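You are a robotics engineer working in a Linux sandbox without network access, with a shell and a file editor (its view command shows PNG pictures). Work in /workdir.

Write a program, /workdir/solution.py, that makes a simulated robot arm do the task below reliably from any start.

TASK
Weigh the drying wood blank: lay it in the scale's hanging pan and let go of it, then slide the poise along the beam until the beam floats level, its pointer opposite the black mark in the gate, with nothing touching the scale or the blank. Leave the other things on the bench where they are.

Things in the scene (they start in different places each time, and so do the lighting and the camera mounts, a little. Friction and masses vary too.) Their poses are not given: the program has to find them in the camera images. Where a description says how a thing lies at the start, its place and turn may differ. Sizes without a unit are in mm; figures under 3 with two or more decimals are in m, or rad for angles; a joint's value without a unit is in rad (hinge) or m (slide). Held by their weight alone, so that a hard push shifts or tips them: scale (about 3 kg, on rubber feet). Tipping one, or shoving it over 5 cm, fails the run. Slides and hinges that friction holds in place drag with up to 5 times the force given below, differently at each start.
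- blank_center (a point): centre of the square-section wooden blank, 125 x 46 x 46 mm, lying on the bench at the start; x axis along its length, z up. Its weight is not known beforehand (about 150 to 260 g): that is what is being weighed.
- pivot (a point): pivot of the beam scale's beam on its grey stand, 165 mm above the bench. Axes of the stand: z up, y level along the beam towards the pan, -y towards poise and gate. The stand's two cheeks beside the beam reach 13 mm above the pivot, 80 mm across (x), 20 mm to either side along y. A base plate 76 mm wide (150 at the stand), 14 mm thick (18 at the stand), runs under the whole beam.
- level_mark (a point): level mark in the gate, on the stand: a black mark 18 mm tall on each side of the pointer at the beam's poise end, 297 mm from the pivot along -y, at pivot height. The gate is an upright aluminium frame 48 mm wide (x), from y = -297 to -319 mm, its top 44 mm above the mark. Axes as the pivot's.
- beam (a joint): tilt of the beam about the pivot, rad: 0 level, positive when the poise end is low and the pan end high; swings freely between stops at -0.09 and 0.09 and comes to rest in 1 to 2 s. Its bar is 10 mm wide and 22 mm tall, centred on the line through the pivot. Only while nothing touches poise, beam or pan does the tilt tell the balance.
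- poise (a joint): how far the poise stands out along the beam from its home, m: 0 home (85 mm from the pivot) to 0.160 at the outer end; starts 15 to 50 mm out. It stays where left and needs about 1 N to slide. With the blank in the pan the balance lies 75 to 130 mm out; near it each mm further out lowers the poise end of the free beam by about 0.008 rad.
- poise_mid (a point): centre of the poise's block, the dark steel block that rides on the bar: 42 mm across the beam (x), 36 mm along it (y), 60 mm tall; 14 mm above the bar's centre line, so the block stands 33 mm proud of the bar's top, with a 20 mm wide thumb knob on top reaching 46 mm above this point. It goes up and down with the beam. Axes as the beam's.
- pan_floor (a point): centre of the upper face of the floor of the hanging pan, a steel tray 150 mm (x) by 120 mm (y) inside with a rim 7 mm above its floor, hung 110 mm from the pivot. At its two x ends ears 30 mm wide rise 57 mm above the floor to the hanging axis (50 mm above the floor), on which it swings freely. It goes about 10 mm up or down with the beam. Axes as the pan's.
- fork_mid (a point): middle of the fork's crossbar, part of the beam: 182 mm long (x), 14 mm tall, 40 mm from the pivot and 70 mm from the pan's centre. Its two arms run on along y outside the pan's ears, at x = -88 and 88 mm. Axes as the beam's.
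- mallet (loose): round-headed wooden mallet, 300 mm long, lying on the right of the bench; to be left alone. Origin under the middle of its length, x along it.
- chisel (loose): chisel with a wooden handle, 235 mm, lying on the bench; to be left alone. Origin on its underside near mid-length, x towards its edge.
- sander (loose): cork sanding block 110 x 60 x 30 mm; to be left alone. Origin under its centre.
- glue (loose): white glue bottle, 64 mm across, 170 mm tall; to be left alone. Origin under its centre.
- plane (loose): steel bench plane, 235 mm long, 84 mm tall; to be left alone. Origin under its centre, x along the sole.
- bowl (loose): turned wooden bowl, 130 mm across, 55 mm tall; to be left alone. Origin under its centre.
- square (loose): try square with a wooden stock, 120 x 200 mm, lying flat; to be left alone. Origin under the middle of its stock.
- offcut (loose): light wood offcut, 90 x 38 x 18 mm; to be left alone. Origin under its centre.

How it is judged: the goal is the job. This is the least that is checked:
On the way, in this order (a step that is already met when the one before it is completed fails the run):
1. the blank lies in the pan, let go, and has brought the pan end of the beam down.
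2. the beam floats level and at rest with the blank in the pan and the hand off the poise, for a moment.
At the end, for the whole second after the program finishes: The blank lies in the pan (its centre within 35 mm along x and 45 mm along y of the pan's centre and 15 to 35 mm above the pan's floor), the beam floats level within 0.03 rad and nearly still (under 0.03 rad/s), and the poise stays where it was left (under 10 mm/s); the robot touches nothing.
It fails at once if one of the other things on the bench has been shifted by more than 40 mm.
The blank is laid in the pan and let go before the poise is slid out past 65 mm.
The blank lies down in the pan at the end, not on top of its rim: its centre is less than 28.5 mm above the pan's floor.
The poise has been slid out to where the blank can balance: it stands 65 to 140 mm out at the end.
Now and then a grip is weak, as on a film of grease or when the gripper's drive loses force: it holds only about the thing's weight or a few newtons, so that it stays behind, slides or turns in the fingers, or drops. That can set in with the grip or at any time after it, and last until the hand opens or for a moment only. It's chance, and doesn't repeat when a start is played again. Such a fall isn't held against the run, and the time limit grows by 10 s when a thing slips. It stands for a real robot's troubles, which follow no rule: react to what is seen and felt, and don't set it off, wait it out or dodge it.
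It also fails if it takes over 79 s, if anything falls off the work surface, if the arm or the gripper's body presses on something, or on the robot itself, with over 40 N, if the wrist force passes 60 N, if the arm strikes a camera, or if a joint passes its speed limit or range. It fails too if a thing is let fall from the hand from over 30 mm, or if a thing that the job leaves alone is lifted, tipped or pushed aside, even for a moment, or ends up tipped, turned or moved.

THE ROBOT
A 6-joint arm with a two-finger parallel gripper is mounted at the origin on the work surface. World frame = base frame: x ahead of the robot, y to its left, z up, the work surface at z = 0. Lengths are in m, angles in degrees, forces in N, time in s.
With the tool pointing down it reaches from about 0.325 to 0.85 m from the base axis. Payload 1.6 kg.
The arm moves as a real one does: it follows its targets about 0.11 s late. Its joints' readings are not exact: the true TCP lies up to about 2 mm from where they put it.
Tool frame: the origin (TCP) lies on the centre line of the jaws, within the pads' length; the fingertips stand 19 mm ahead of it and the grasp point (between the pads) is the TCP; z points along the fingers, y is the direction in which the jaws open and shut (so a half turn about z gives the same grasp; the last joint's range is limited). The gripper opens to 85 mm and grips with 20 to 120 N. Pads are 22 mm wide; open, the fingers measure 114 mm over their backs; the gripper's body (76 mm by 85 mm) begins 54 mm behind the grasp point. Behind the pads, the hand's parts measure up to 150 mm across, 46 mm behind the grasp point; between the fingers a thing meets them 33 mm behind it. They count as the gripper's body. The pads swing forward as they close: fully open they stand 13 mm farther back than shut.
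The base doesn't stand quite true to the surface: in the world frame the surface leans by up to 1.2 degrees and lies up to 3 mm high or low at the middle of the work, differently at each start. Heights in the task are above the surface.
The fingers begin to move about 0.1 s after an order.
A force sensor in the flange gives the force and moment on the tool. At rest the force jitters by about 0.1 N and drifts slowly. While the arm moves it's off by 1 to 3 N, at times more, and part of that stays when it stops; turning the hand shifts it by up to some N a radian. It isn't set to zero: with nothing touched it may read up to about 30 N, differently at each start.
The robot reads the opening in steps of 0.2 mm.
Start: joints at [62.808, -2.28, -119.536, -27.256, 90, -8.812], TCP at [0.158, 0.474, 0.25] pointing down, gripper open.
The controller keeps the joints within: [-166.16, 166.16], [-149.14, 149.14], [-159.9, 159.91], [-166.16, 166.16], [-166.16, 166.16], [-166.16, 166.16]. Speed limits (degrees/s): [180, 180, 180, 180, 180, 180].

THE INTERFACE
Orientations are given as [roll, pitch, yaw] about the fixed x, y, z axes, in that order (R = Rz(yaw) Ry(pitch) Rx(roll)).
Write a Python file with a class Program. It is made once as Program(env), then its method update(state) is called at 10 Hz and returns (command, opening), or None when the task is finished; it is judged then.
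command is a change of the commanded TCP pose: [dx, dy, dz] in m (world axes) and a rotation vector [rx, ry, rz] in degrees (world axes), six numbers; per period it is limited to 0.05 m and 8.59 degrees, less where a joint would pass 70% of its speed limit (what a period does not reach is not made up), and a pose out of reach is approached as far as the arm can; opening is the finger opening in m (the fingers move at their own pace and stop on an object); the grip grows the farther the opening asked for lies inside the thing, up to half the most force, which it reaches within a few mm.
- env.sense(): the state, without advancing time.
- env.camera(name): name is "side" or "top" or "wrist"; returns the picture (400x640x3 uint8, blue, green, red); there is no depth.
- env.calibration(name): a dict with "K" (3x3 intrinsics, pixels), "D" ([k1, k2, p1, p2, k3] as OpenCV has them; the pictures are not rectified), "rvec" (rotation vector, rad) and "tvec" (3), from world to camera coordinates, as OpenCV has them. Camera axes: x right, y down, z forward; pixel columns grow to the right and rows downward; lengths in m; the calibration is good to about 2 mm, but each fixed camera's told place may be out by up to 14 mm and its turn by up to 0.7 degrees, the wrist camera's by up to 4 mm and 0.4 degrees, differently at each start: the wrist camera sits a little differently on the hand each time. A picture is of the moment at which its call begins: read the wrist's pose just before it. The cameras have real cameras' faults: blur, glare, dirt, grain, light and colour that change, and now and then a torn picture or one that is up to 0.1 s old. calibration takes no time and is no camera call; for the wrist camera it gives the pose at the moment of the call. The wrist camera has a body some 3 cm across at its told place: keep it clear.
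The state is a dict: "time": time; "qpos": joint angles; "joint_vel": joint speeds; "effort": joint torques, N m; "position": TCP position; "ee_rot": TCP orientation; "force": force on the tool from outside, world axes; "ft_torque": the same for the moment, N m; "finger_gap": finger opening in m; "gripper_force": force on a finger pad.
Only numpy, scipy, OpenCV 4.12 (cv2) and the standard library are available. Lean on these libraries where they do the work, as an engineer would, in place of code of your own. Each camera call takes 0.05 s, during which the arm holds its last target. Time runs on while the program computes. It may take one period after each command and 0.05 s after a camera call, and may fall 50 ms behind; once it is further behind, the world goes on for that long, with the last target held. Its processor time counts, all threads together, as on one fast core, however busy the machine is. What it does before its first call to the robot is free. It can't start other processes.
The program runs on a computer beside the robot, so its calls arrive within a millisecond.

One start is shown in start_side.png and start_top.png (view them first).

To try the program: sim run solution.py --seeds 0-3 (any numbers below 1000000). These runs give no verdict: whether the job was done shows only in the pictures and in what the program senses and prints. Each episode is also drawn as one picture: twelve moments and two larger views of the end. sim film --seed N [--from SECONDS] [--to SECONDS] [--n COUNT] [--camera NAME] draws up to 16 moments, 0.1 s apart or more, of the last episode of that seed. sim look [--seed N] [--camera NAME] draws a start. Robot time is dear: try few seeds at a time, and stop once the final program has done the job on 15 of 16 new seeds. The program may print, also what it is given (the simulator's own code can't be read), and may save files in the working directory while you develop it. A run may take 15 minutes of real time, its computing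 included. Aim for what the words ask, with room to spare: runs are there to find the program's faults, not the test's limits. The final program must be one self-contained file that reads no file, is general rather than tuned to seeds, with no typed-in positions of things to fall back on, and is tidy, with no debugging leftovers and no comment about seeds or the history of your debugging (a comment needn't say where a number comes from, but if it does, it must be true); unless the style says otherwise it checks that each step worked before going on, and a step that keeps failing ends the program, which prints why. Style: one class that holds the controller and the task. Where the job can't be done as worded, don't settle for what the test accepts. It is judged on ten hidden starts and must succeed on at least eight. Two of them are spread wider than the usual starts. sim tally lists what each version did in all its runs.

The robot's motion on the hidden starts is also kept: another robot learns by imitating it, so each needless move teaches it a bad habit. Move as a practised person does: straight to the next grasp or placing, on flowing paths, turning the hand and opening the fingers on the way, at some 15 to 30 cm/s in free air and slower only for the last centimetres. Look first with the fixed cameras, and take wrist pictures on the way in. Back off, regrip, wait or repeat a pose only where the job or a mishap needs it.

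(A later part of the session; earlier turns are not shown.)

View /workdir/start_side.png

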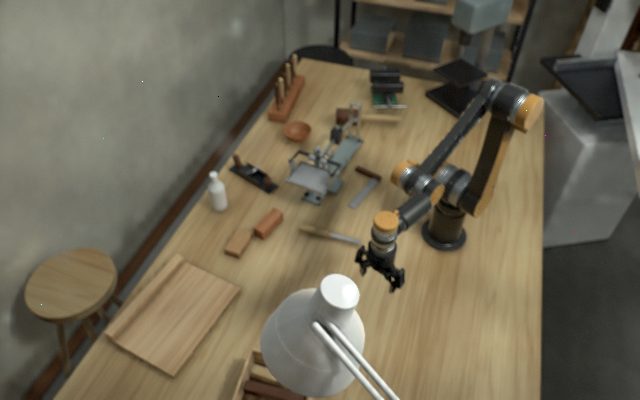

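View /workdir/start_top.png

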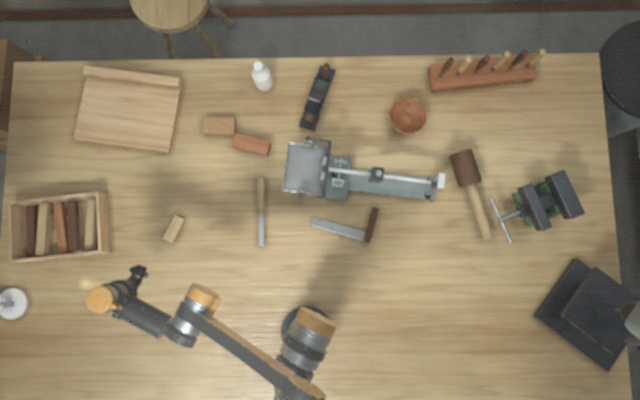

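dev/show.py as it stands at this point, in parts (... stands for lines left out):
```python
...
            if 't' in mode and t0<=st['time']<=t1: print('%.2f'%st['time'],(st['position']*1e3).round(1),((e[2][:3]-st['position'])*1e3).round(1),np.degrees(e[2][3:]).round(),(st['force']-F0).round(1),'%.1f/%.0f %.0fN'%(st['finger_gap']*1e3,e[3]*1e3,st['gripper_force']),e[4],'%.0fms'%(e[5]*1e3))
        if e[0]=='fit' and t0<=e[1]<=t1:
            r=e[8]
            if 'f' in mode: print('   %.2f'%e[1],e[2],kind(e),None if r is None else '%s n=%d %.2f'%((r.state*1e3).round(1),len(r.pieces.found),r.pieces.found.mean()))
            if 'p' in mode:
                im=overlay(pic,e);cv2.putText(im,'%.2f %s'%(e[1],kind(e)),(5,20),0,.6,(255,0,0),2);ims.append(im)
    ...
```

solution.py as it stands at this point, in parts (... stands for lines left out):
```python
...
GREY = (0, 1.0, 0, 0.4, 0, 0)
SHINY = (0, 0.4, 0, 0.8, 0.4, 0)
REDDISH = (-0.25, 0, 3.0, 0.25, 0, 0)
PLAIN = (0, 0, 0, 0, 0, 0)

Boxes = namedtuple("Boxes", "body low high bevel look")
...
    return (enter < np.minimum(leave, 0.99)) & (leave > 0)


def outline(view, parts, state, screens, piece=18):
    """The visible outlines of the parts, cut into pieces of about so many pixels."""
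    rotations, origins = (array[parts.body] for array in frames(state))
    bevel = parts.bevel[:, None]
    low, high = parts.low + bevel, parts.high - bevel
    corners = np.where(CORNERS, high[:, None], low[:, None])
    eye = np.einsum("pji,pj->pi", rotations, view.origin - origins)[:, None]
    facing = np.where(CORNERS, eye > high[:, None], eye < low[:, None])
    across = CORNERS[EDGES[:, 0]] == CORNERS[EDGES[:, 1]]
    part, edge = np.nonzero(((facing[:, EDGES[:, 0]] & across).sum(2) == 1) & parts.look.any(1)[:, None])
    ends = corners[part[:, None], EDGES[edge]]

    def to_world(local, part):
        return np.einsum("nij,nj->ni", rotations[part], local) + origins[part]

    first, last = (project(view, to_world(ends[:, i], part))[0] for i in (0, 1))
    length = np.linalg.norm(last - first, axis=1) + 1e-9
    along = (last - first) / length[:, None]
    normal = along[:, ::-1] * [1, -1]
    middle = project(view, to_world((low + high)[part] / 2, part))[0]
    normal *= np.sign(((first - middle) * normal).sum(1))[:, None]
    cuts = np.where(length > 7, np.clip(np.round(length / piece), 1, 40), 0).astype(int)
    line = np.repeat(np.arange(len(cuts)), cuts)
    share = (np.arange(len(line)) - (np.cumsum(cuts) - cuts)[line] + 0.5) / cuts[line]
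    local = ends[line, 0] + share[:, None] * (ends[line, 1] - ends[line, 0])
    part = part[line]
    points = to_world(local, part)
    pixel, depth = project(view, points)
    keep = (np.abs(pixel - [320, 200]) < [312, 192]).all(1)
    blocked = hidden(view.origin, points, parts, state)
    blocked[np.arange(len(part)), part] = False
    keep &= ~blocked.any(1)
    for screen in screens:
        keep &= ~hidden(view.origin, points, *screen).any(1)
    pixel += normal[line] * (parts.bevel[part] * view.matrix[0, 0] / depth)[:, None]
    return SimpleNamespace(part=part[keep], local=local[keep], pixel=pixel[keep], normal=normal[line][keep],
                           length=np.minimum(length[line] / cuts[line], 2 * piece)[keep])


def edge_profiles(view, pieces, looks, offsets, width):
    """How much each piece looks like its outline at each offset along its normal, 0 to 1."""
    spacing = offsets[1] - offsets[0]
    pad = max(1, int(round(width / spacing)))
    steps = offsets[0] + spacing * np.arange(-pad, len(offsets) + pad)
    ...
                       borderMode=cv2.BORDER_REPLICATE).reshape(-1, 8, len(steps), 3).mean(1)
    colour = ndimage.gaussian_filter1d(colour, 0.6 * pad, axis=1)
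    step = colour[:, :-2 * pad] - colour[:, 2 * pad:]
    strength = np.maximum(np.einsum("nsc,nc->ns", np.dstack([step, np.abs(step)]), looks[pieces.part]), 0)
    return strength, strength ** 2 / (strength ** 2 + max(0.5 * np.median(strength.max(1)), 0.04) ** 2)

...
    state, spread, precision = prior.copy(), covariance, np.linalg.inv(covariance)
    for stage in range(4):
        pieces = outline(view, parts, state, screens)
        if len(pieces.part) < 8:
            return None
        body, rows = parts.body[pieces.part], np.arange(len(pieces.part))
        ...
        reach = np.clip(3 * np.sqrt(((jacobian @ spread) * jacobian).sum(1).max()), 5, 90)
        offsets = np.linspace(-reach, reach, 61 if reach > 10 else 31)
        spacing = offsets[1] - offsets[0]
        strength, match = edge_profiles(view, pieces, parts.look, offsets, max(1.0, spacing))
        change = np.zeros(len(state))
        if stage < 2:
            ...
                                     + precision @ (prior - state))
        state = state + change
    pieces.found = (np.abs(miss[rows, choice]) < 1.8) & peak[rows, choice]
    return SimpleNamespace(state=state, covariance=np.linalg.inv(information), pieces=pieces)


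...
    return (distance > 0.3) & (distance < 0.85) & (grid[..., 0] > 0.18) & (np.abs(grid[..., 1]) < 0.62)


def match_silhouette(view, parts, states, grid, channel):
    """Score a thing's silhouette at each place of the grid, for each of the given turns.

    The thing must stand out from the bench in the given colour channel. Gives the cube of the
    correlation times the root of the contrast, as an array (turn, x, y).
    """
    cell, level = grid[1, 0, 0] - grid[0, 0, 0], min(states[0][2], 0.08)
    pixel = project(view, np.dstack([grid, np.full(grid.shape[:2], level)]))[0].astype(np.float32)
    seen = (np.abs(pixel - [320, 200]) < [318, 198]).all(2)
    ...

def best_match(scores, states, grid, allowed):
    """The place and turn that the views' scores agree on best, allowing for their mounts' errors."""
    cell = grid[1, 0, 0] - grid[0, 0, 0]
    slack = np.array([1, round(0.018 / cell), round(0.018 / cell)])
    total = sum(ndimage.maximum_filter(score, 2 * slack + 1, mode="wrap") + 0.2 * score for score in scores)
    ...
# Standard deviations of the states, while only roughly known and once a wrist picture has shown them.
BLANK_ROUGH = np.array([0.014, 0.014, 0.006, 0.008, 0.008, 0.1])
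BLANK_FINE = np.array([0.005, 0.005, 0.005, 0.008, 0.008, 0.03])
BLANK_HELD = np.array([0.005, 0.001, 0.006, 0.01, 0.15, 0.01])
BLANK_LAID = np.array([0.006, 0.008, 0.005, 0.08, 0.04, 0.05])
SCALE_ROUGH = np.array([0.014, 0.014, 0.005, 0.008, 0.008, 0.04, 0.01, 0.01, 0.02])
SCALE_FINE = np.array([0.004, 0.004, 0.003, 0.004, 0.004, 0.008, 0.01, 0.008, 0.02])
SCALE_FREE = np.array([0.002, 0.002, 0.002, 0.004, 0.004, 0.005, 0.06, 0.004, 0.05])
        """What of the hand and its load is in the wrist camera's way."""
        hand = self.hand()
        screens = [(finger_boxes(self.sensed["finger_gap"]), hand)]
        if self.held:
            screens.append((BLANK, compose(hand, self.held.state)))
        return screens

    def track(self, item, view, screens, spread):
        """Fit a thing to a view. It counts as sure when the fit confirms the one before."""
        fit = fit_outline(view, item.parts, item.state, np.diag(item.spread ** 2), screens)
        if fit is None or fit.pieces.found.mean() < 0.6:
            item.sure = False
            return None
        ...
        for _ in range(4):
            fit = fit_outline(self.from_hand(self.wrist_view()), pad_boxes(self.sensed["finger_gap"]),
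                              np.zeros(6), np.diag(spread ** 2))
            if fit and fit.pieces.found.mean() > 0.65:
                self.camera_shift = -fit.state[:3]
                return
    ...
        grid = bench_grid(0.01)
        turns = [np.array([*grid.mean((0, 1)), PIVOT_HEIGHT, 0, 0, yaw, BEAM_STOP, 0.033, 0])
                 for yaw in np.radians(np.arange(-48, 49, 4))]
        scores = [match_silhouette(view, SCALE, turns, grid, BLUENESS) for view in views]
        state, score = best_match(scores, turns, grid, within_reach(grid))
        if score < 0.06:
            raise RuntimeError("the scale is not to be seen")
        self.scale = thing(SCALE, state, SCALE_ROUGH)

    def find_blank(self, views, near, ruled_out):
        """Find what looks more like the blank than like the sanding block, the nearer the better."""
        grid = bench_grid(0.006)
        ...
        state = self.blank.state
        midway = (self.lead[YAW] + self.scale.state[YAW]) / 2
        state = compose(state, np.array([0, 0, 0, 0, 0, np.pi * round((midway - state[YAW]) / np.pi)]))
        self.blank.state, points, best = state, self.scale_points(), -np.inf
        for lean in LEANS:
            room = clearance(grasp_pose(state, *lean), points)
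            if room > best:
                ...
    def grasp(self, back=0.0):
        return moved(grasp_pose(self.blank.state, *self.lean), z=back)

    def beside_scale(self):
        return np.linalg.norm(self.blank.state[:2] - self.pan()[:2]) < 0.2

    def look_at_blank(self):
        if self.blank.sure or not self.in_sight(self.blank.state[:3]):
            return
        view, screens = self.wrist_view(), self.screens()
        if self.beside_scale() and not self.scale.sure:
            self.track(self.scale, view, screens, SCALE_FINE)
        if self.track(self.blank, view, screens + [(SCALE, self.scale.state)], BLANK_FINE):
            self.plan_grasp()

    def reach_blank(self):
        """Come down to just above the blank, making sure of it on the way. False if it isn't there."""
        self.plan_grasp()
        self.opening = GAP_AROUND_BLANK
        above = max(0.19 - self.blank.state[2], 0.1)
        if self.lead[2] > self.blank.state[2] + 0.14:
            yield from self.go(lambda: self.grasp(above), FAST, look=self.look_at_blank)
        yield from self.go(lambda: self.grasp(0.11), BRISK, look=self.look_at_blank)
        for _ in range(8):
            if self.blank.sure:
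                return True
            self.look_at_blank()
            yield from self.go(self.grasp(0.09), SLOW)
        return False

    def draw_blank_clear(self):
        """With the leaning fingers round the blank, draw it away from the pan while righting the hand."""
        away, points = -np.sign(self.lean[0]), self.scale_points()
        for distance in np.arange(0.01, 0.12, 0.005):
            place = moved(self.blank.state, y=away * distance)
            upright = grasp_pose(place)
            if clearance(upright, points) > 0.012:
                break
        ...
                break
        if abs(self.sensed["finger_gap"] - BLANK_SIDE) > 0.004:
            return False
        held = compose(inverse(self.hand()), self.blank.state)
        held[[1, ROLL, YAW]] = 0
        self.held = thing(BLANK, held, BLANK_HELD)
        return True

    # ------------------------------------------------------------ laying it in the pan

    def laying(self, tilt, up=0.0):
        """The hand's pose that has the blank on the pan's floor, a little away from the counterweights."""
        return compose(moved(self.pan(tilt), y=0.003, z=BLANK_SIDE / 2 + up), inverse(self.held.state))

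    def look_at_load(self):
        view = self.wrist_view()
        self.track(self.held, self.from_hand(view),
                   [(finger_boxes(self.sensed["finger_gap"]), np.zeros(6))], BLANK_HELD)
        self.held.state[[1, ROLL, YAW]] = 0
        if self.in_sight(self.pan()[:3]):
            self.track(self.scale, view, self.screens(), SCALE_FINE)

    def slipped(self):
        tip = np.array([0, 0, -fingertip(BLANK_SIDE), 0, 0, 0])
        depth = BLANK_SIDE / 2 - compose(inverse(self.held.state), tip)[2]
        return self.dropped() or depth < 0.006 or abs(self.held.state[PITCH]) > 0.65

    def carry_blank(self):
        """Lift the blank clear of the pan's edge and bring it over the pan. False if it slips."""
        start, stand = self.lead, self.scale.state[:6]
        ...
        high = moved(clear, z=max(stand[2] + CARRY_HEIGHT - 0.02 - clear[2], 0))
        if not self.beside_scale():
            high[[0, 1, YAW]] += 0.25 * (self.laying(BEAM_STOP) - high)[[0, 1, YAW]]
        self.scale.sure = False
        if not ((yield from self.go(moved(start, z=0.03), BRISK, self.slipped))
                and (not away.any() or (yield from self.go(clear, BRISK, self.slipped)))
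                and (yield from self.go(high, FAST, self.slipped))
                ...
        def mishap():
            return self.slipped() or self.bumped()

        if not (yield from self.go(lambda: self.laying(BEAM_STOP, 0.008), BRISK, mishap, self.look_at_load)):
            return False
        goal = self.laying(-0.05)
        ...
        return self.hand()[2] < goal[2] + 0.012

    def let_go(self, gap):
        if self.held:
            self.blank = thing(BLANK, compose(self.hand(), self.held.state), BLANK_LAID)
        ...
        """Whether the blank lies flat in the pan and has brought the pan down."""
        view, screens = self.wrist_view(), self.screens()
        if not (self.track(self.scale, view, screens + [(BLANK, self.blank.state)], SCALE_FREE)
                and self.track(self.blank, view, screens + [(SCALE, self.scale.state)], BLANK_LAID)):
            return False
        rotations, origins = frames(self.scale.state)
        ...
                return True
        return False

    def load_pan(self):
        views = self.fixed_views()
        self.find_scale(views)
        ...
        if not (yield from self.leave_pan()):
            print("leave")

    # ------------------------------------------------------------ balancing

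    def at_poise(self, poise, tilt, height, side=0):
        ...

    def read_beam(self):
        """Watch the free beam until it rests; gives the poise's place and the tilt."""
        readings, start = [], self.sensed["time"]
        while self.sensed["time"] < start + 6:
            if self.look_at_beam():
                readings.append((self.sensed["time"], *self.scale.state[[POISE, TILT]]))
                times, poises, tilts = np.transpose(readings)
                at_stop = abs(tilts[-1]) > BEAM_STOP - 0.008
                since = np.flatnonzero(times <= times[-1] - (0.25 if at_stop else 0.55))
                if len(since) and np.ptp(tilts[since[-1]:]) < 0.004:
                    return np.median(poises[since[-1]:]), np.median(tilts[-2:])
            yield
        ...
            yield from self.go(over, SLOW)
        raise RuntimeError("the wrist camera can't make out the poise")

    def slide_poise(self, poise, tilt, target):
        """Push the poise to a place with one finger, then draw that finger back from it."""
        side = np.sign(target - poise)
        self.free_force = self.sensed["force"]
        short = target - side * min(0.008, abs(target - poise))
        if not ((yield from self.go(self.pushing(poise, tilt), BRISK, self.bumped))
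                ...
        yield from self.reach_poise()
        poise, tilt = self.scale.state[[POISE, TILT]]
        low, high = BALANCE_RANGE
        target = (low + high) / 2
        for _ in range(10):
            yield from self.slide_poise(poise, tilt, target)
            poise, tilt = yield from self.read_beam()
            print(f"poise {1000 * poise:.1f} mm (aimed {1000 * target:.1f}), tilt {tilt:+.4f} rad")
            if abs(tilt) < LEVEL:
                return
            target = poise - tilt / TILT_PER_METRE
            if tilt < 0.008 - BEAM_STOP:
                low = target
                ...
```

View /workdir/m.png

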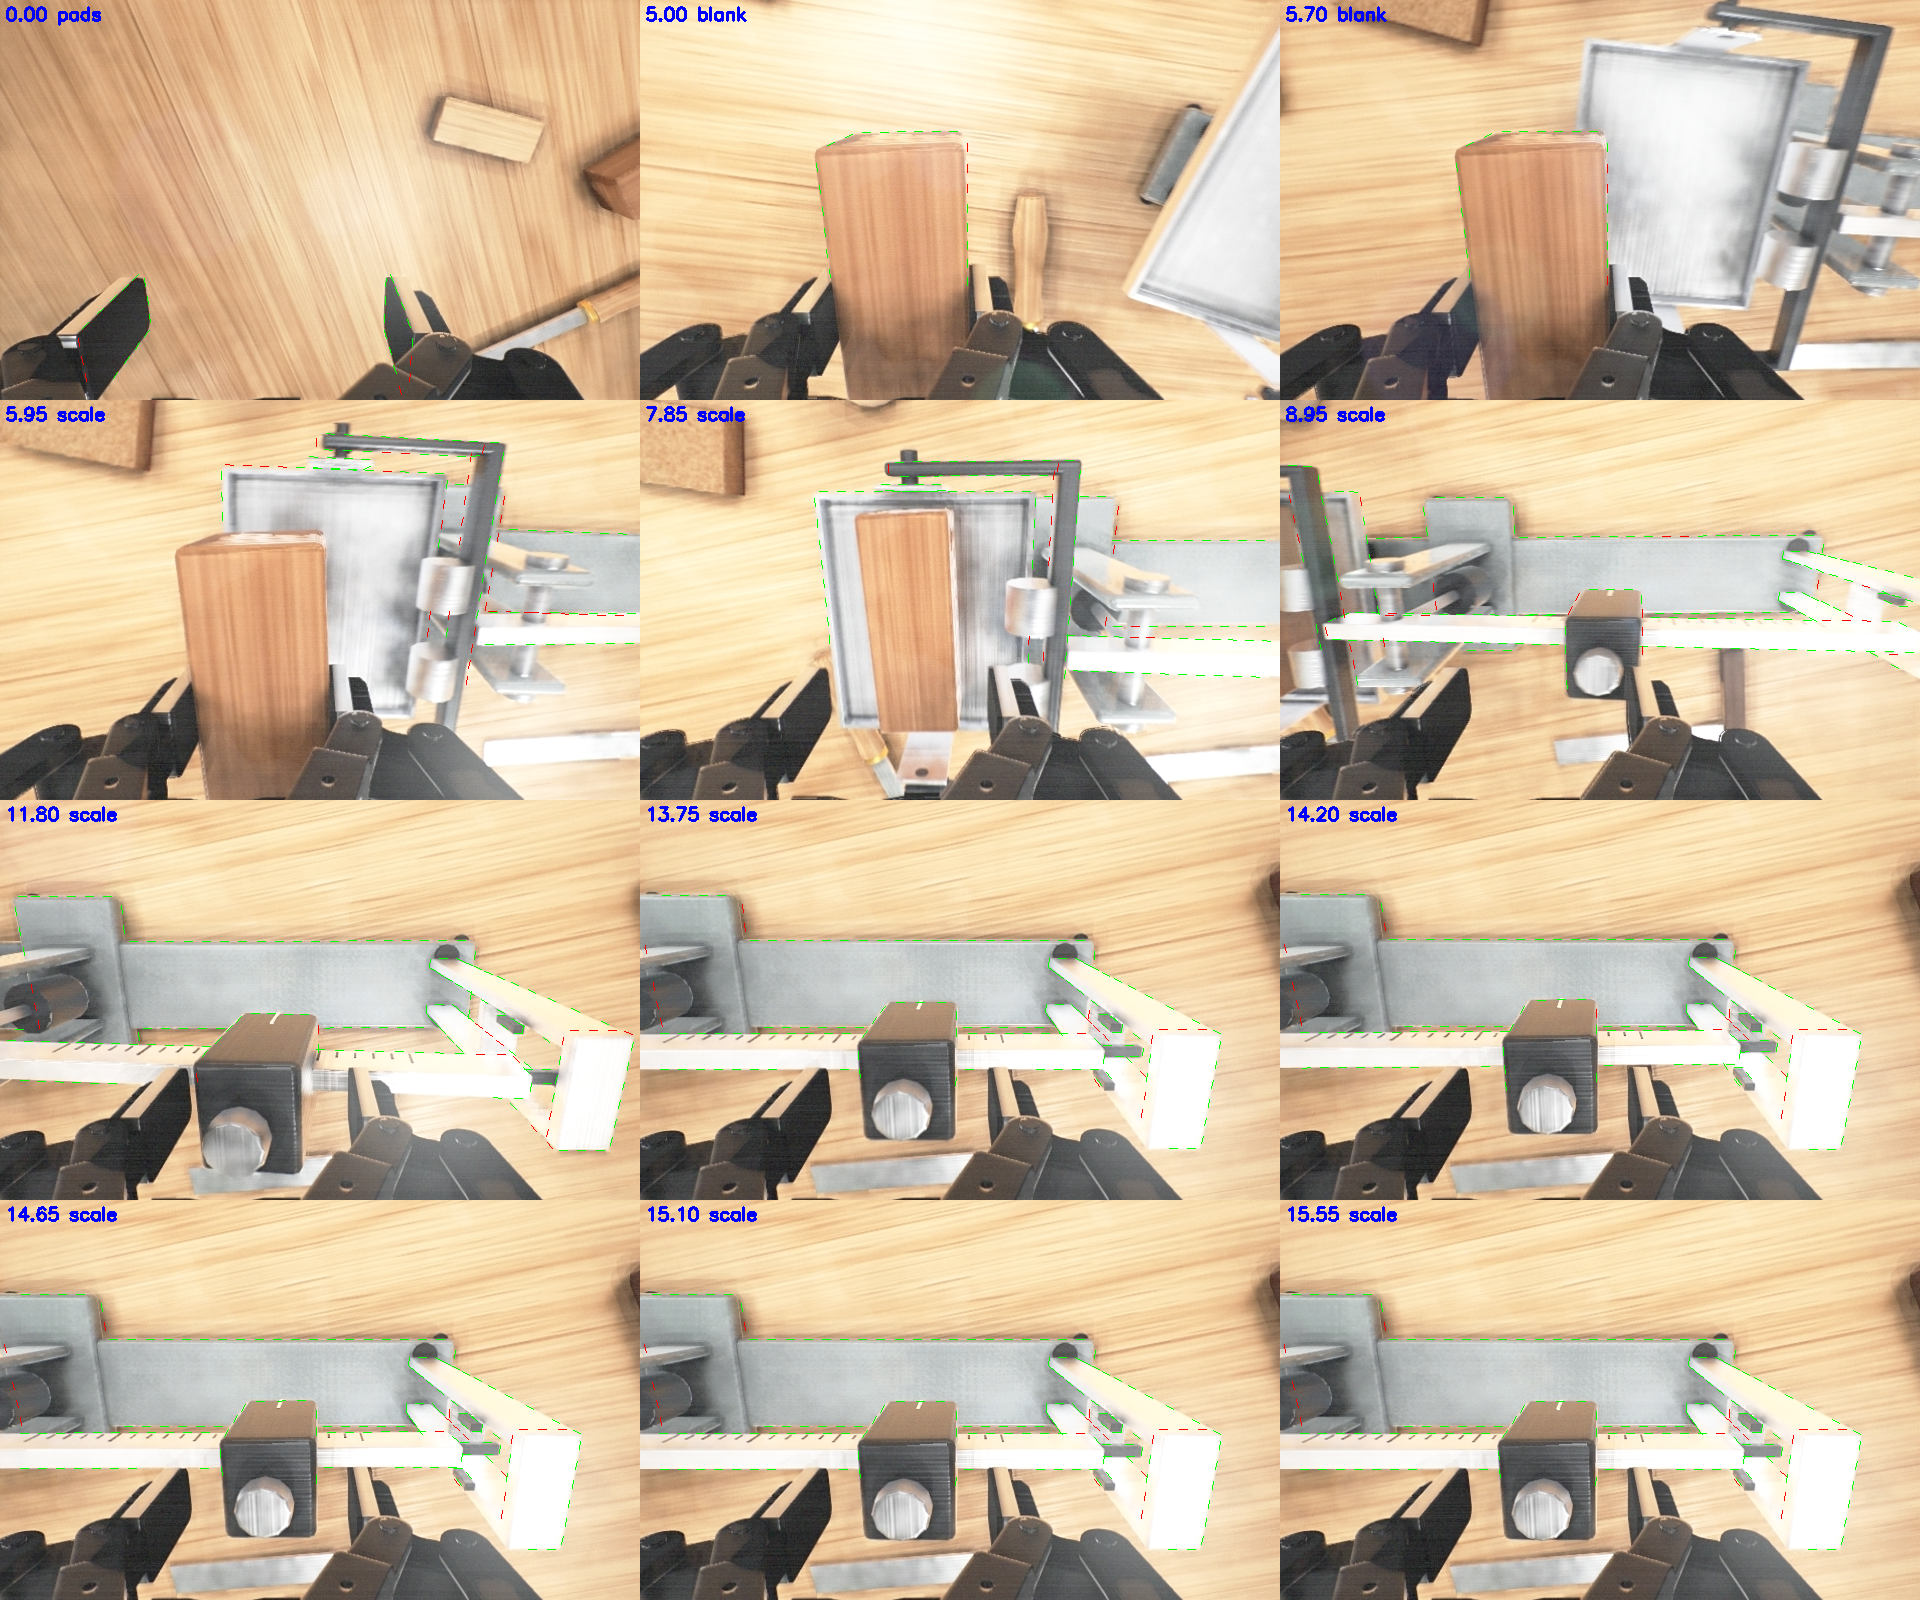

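```bash
cd /workdir; python3 - <<'E'
import sys;sys.path.insert(0,'dev')
from show import *
ims=[]
for e in events('16363'):
    if e[0]=='pic': pic=e
    if e[0]=='fit' and kind(e)=='blank' and round(e[1],2) in(1.5,1.85,6.1,7.85): ims.append(cv2.resize(overlay(pic,e),None,fx=1.5,fy=1.5))
cv2.imwrite('m.png',np.vstack([np.hstack(ims[:2]),np.hstack(ims[2:])]))
E
```

View /workdir/m.png

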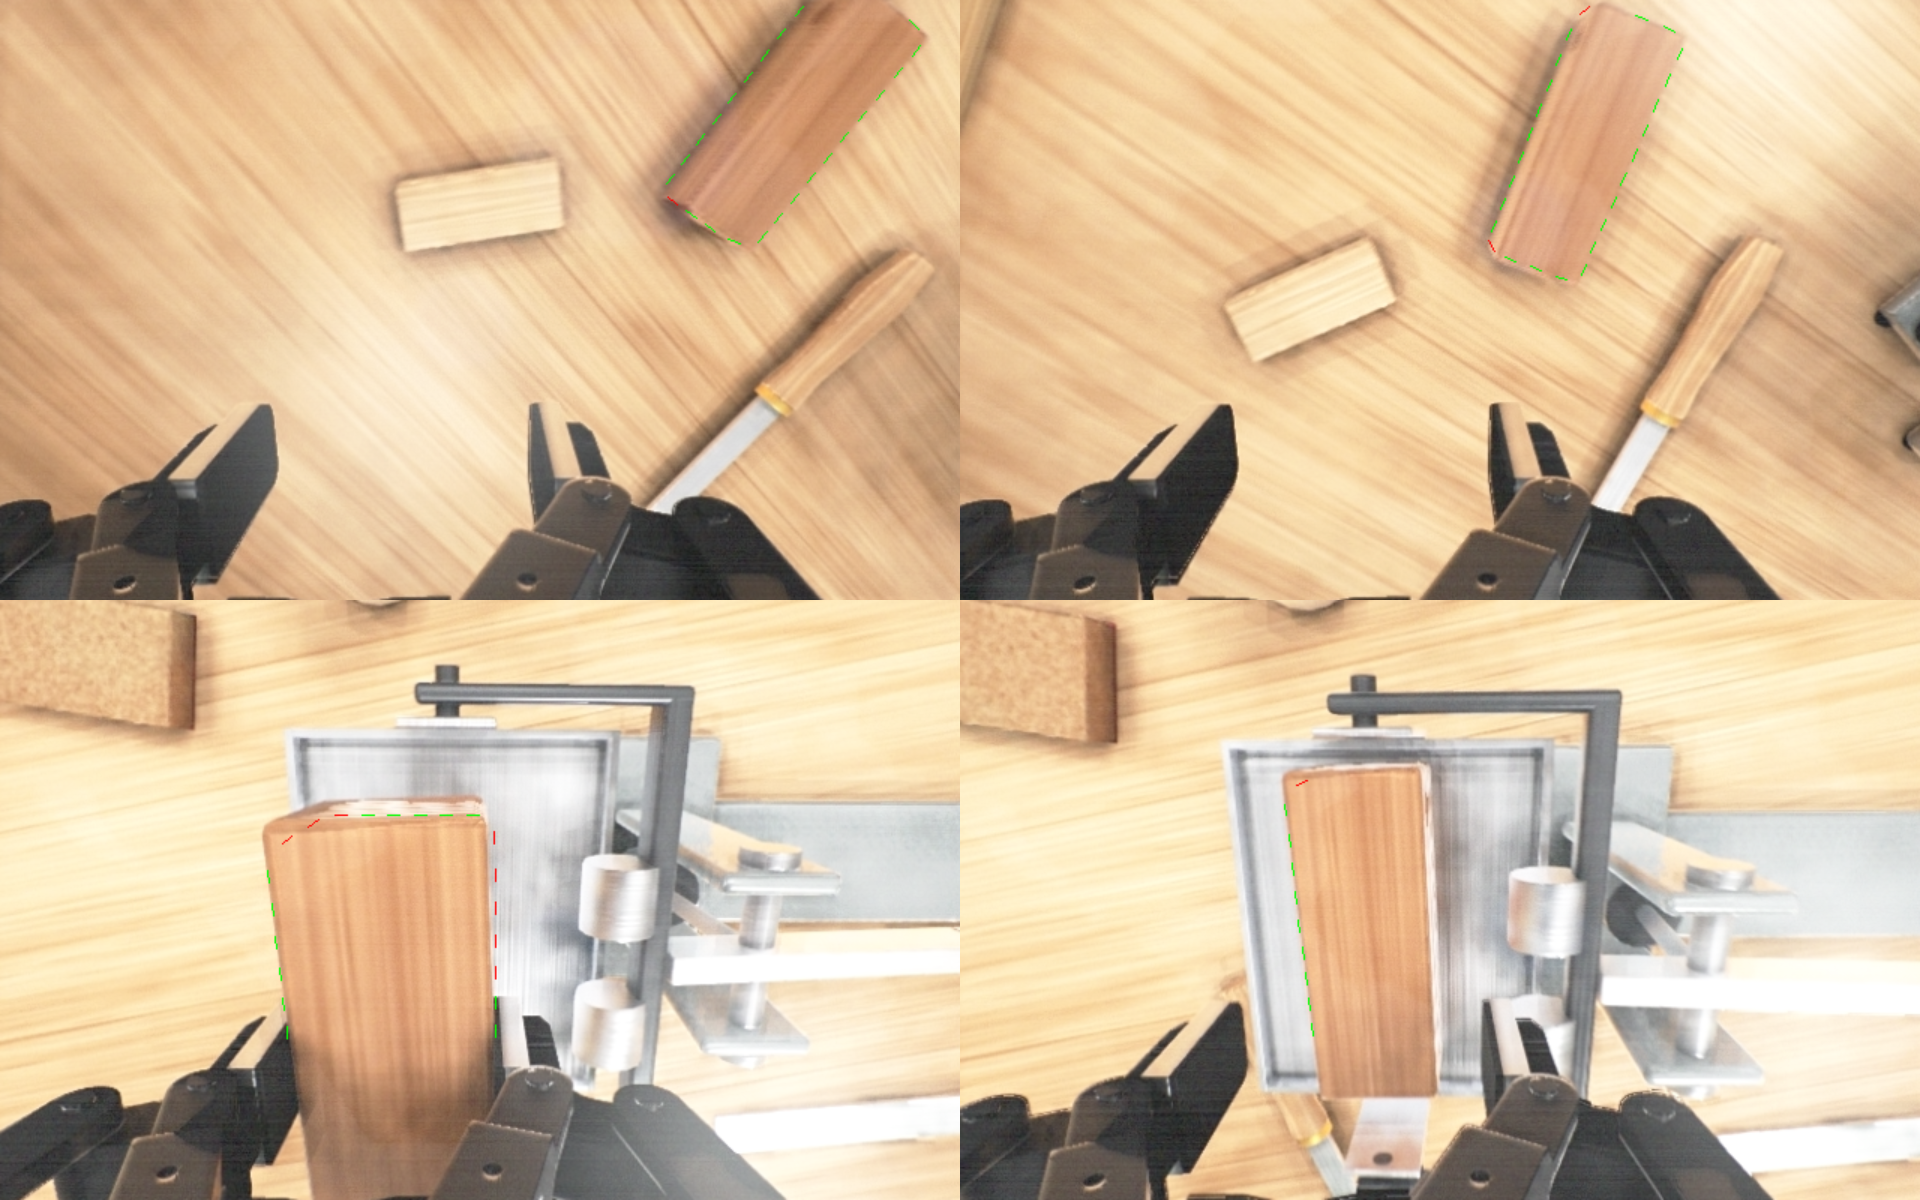

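```bash
cd /workdir; cat > dev/ed.py <<'E'
class Ed:
    def __init__(s,f='/workdir/solution.py'): s.f=f;s.t=open(f).read()
    def rep(s,a,b):
        assert s.t.count(a)==1,(s.t.count(a),a);s.t=s.t.replace(a,b)
    def span(s,a,b,new):
        assert s.t.count(a)==1,a
        i=s.t.index(a);j=s.t.index(b,i) if b else len(s.t);s.t=s.t[:i]+new+s.t[j:]
    def save(s): open(s.f,'w').write(s.t)
E
python3 - <<'E'
import sys;sys.path.insert(0,'dev')
from ed import Ed
e=Ed()
e.span('def outline(','def edge_profiles','''def outline(view, parts, state, screens, piece=18):
    """The visible edges of the parts, cut into pieces of about so many pixels."""
    rotations, origins = (array[parts.body] for array in frames(state))
    low, high = parts.low + parts.bevel[:, None], parts.high - parts.bevel[:, None]
    eye = np.einsum("pji,pj->pi", rotations, view.origin - origins)[:, None]
    facing = np.where(CORNERS, eye > high[:, None], eye < low[:, None])
    across = CORNERS[EDGES[:, 0]] == CORNERS[EDGES[:, 1]]
    faces_seen = (facing[:, EDGES[:, 0]] & across).sum(2)
    part, edge = np.nonzero((faces_seen > 0) & parts.look.any(1)[:, None])
    crease = faces_seen[part, edge] == 2
    ends = np.where(CORNERS[EDGES[edge]], high[part, None], low[part, None])
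    ends += (0.7 * (crease * parts.bevel[part])[:, None] * (2 * CORNERS[EDGES[edge, 0]] - 1) * across[edge])[:, None]

    def to_world(local, owner):
        return np.einsum("nij,nj->ni", rotations[owner], local) + origins[owner]

    first, last = (project(view, to_world(ends[:, i], part))[0] for i in (0, 1))
    length = np.linalg.norm(last - first, axis=1) + 1e-9
    normal = (last - first)[:, ::-1] * [1, -1] / length[:, None]
    middle = project(view, to_world((low + high)[part] / 2, part))[0]
    normal *= np.where(((first - middle) * normal).sum(1) < 0, -1, 1)[:, None]
    cuts = np.where(length > 7, np.clip(np.round(length / piece), 1, 40), 0).astype(int)
    line = np.repeat(np.arange(len(cuts)), cuts)
    share = (np.arange(len(line)) - (np.cumsum(cuts) - cuts)[line] + 0.5) / cuts[line]
    local = ends[line, 0] + share[:, None] * (ends[line, 1] - ends[line, 0])
    points = to_world(local, part[line])
    pixel, depth = project(view, points)
    blocked = hidden(view.origin, points, parts, state)
    blocked[np.arange(len(line)), part[line]] = False
    keep = (np.abs(pixel - [320, 200]) < [312, 192]).all(1) & ~blocked.any(1)
    for screen in screens:
        keep &= ~hidden(view.origin, points, *screen).any(1)
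    line = line[keep]
    part, crease, normal = part[line], crease[line], normal[line]
    bulge = ~crease * parts.bevel[part] * view.matrix[0, 0] / depth[keep]
    return SimpleNamespace(part=part, crease=crease, local=local[keep], normal=normal,
                           pixel=pixel[keep] + normal * bulge[:, None],
                           length=np.minimum(length[line] / cuts[line], 2 * piece),
                           look=np.where(crease[:, None], CREASE, parts.look[part]))


''')
e.rep("PLAIN = (0,","CREASE = (0, 0, 0, 0.5, 0.3, 0)\nPLAIN = (0,")
e.rep("def edge_profiles(view, pieces, looks, offsets","def edge_profiles(view, pieces, offsets")
e.rep("looks[pieces.part]","pieces.look")
e.rep("edge_profiles(view, pieces, parts.look, offsets","edge_profiles(view, pieces, offsets")
e.rep("return SimpleNamespace(state=state, covariance=np.linalg.inv(information), pieces=pieces)","return SimpleNamespace(state=state, pieces=pieces, support=pieces.found[~pieces.crease].mean())")
e.rep("if len(pieces.part) < 8:","if (~pieces.crease).sum() < 8:")
e.rep("def match_silhouette(view, parts, states, grid, channel):","def match_silhouette(view, parts, states, grid, level, channel):")
e.rep("cell, level = grid[1, 0, 0] - grid[0, 0, 0], min(states[0][2], 0.08)","cell = grid[1, 0, 0] - grid[0, 0, 0]")
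e.rep("turns, grid, BLUENESS","turns, grid, PIVOT_HEIGHT / 2, BLUENESS")
e.rep("fit.pieces.found.mean() < 0.6","fit.support < 0.6")
e.rep("fit.pieces.found.mean() > 0.65","fit.support > 0.65")
e.rep("BLANK_HELD = np.array([0.005, 0.001, 0.006, 0.01, 0.15, 0.01])","BLANK_HELD = np.array([0.0015, 0.001, 0.0015, 0.005, 0.01, 0.015])\nBLANK_SLID = np.array([0.005, 0.001, 0.008, 0.005, 0.25, 0.015])")
e.rep("BLANK_LAID = np.array([0.006, 0.008, 0.005, 0.08, 0.04, 0.05])","BLANK_LAID = np.array([0.006, 0.008, 0.005, 0.08, 0.04, 0.05])\nBLANK_FALLEN = np.array([0.012, 0.012, 0.01, 0.2, 0.1, 0.15])")
e.span('    def find_blank(','    def pan(','''    def find_blank(self, views, near, ruled_out=()):
        """Find what looks more like the blank than like the sanding block, level with a point and
        the nearer to it the better."""
        grid = bench_grid(0.006)
        turns = [np.array([*near[:3], 0, 0, yaw]) for yaw in np.radians(np.arange(0, 180, 12))]
        scores = []
        for view in views:
            rival = match_silhouette(view, SANDER, turns[::2], grid, near[2], REDNESS).max(0)
            scores.append(np.maximum(match_silhouette(view, BLANK, turns, grid, near[2], REDNESS)
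                                     - 0.7 * ndimage.maximum_filter(rival, 5), 0))
        weight = within_reach(grid) / (1 + (np.linalg.norm(grid - near[:2], axis=2) / 0.5) ** 2)
        for place in ruled_out:
            weight *= np.linalg.norm(grid - place[:2], axis=2) > 0.06
        return best_match(scores, turns, grid, weight)[0]

''')
e.rep('''        self.blank.state, points, best = state, self.scale_points(), -np.inf
''','''        self.blank.state, self.lean = state, (0.0, 0.0)
        if self.blank_on_pan():
            return np.inf
        points, best = self.scale_points(), -np.inf
''')
e.span('    def beside_scale','    def draw_blank_clear','''    def beside_scale(self):
        return np.linalg.norm(self.blank.state[:2] - self.pan()[:2]) < 0.2

    def blank_on_pan(self):
        return self.blank.state[2] > self.pan(-BEAM_STOP)[2]

    def look_at_blank(self):
        if not self.in_sight(self.blank.state[:3]):
            return
        view, screens = self.wrist_view(), self.screens()
        if self.beside_scale() and not self.blank_on_pan():
            if not self.scale.sure:
                self.track(self.scale, view, screens, SCALE_FINE)
            screens.append((SCALE, self.scale.state))
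        if self.track(self.blank, view, screens, BLANK_FINE):
            self.plan_grasp()

    def reach_blank(self):
        """Come down to just above the blank, making sure of it on the way. False if it isn't there."""
        self.plan_grasp()
        self.opening = GAP_AROUND_BLANK
        if self.lead[2] > self.blank.state[2] + 0.14:
            yield from self.go(lambda: self.grasp(max(0.19 - self.blank.state[2], 0.1)), FAST,
                               look=self.look_at_blank)
        yield from self.go(lambda: self.grasp(0.07), BRISK, look=self.look_at_blank)
        for _ in range(7):
            self.look_at_blank()
            if self.blank.sure:
                return True
            yield from self.go(self.grasp(0.07), SLOW)
        return False

''')
e.span('    def look_at_load','    def slipped','''    def look_at_load(self):
        """See how the blank sits in the fingers, and the pan once it is in sight."""
        view = self.wrist_view()
        fingers = [(finger_boxes(self.sensed["finger_gap"]), np.zeros(6))]
        still, slid = (fit_outline(self.from_hand(view), BLANK, self.held, np.diag(spread ** 2), fingers)
                       for spread in (BLANK_HELD, BLANK_SLID))
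        if still and slid:
            fit = slid if slid.pieces.found.mean() > still.pieces.found.mean() + 0.15 else still
            if fit.support > 0.6:
                self.held = fit.state * [1, 0, 1, 0, 1, 0]
        if self.in_sight(self.pan()[:3]):
            self.track(self.scale, view, self.screens(), SCALE_FINE)

''')
e.rep('''        held = compose(inverse(self.hand()), self.blank.state)
        held[[1, ROLL, YAW]] = 0
        self.held = thing(BLANK, held, BLANK_HELD)
''','''        self.held = compose(inverse(self.hand()), self.blank.state) * [1, 0, 1, 0, 1, 0]
''')
e.t=e.t.replace("self.held.state","self.held").replace("if self.held:","if self.held is not None:")
e.rep("self.scale.sure = False\n        if not ((","self.scale.state[TILT], self.scale.sure = BEAM_STOP, False\n        if not ((")
e.rep("self.laying(BEAM_STOP, 0.008)","self.laying(BEAM_STOP, 0.018)")
e.rep("view, screens + [(SCALE, self.scale.state)], BLANK_LAID)","view, screens, BLANK_LAID)")
e.span('    def load_pan','    # ------------------------------------------------------------ balancing','''    def put_back(self):
        """Set a blank that has shifted in the fingers down where it lay, and let go of it."""
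        place, hand = self.blank.state, self.hand()
        lowest = hand[2] - corners_of(BLANK, compose(hand, self.held))[..., 2].min()
        if np.linalg.norm(hand[:2] - self.grasp()[:2]) > 0.03:
            above = np.r_[self.grasp()[:2], max(hand[2], self.lead[2]), self.grasp()[3:]]
            yield from self.go(above, BRISK, self.dropped)
        down = self.grasp()
        down[2] = place[2] - BLANK_SIDE / 2 + lowest
        self.free_force = self.sensed["force"]

        def mishap():
            return self.dropped() or self.bumped()

        if (yield from self.go(down + [0, 0, 0.02, 0, 0, 0], BRISK, mishap)):
            if (yield from self.go(down, CREEP, mishap)):
                yield from self.arrive(mishap)

    def search(self, ruled_out):
        """Rise, and find the blank anew near where it last was: on the pan or on the bench."""
        last = self.blank.state
        upright = np.r_[self.lead[:2], max(self.lead[2], self.scale.state[2] + CARRY_HEIGHT), 0, 0, self.lead[YAW]]
        yield from self.go(moved(self.lead, z=np.clip(0.2 - self.lead[2], 0, 0.1)), BRISK)
        yield from self.go(upright + [0, 0, 0.05, 0, 0, 0], FAST)
        yield from self.wait(5)
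        view = self.wrist_view()
        on_pan = moved(self.pan(-BEAM_STOP), z=BLANK_SIDE / 2)
        if np.linalg.norm(last[:2] - on_pan[:2]) < 0.15:
            self.scale.state[TILT], self.scale.spread = 0, SCALE_FREE
            if self.track(self.scale, view, self.screens(), SCALE_FREE) and self.scale.state[TILT] < 0:
                self.blank = thing(BLANK, self.find_blank([view], on_pan), BLANK_FALLEN)
                self.track(self.blank, view, self.screens(), BLANK_LAID)
                return
            self.scale.state[TILT] = BEAM_STOP
        near = np.r_[last[:2], self.scale.state[2] - PIVOT_HEIGHT + BLANK_SIDE / 2]
        self.blank = thing(BLANK, self.find_blank([view, *self.fixed_views()], near, ruled_out), BLANK_ROUGH)

    def load_pan(self):
        views = self.fixed_views()
        self.find_scale(views)
        near = np.r_[moved(self.pan(), y=0.2)[:2], BLANK_SIDE / 2]
        self.blank, ruled_out = thing(BLANK, self.find_blank(views, near), BLANK_ROUGH), []
        for _ in range(6):
            if not (yield from self.reach_blank()):
                print("The blank isn't where it seemed to be.")
                ruled_out = ruled_out[-1:] + [self.blank.state]
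                yield from self.search(ruled_out)
            elif not ((yield from self.grip_blank()) and (yield from self.carry_blank())
                      and (yield from self.lower_blank())):
                print("The blank was missed, or it slipped.")
                if self.held is not None and not self.dropped():
                    yield from self.put_back()
                place = self.blank.state
                yield from self.let_go(GAP_AROUND_BLANK)
                if np.linalg.norm(self.blank.state[:3] - place[:3]) < 0.08:
                    self.blank = thing(BLANK, place, BLANK_ROUGH)
                    continue
                yield from self.search([])
            else:
                yield from self.let_go(GAP_RELEASE)
                if (yield from self.leave_pan()):
                    return
                print("The blank doesn't lie right in the pan.")
                yield from self.search([])
            if self.blank_on_pan() and self.look_at_pan():
                return
        raise RuntimeError("the blank could not be laid in the pan")

''')
e.rep('''        readings, start = [], self.sensed["time"]
        while self.sensed["time"] < start + 6:
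''','''        readings, start, stand = [], self.sensed["time"], self.scale.state[:TILT].copy()
        while self.sensed["time"] < start + 7:
            self.scale.state[:TILT] = stand
''')
e.rep("(0.25 if at_stop else 0.55)","(0.25 if at_stop else 0.85)")
e.rep("np.ptp(tilts[since[-1]:]) < 0.004","np.ptp(tilts[since[-1]:]) < 0.005")
e.rep('''        target = (low + high) / 2
        for _ in range(10):
            yield from self.slide_poise(poise, tilt, target)
            poise, tilt = yield from self.read_beam()
''','''        target = (low + high) / 2
        shortfall = {1: 0.001, -1: 0.001}  # by which pushes outwards and inwards have fallen short
        for _ in range(10):
            side = 1 if target > poise else -1
            yield from self.slide_poise(poise, tilt, target + side * shortfall[side], side)
            poise, tilt = yield from self.read_beam()
            shortfall[side] = np.clip(shortfall[side] + side * (target - poise), -0.004, 0.007)
''')
e.rep("def slide_poise(self, poise, tilt, target):","def slide_poise(self, poise, tilt, target, side):")
e.rep("        side = np.sign(target - poise)\n","")
e.save()
E
sed -i 's/r.pieces.found.mean()))/r.support))/' dev/show.py
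sim run dev/rec.py --seeds 1-4
```

```text
seed 1: ran (22.61 s, 0.51 s of it while the program computed)
  peaks (forces smoothed over 0.04 s; joint_speed as a share of its limit): {'wrist_N': 6.5, 'joint_speed': 0.55}
  printed:
    /workdir/data/r1799218261_18568.pkl
    poise 104.4 mm (aimed 102.5), tilt -0.0925 rad
    poise 122.0 mm (aimed 123.0), tilt +0.0526 rad
    poise 115.0 mm (aimed 115.5), tilt +0.0034 rad
    end 21.3
seed 2: stopped at 13.47 s: the force at the wrist passed 60 N (13.47 s, 0.94 s of it while the program computed)
  peaks (forces smoothed over 0.04 s; joint_speed as a share of its limit): {'wrist_N': 61.01, 'joint_speed': 0.34}
  printed:
    /workdir/data/r1799218261_18573.pkl
    The blank was missed, or it slipped.
seed 3: ran (14.8 s, 0.5 s of it while the program computed)
  peaks (forces smoothed over 0.04 s; joint_speed as a share of its limit): {'wrist_N': 6.81, 'joint_speed': 0.3}
  printed:
    /workdir/data/r1799218260_18572.pkl
    Stopped: the wrist camera can't make out the poise
    end 13.5
seed 4: ran (22.38 s, 0.53 s of it while the program computed)
  peaks (forces smoothed over 0.04 s; joint_speed as a share of its limit): {'wrist_N': 5.95, 'joint_speed': 0.38}
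  printed:
    /workdir/data/r1799218260_18571.pkl
    poise 102.4 mm (aimed 102.5), tilt +0.0902 rad
    poise 82.2 mm (aimed 83.1), tilt -0.0297 rad
    poise 86.0 mm (aimed 85.9), tilt +0.0053 rad
    end 21.1
seed 1 drawn, picture: /workdir/pics/film_32_1.png
seed 2 drawn, picture: /workdir/pics/film_32_2.png
seed 3 drawn, picture: /workdir/pics/film_32_3.png
seed 4 drawn, picture: /workdir/pics/film_32_4.png
4 run
```

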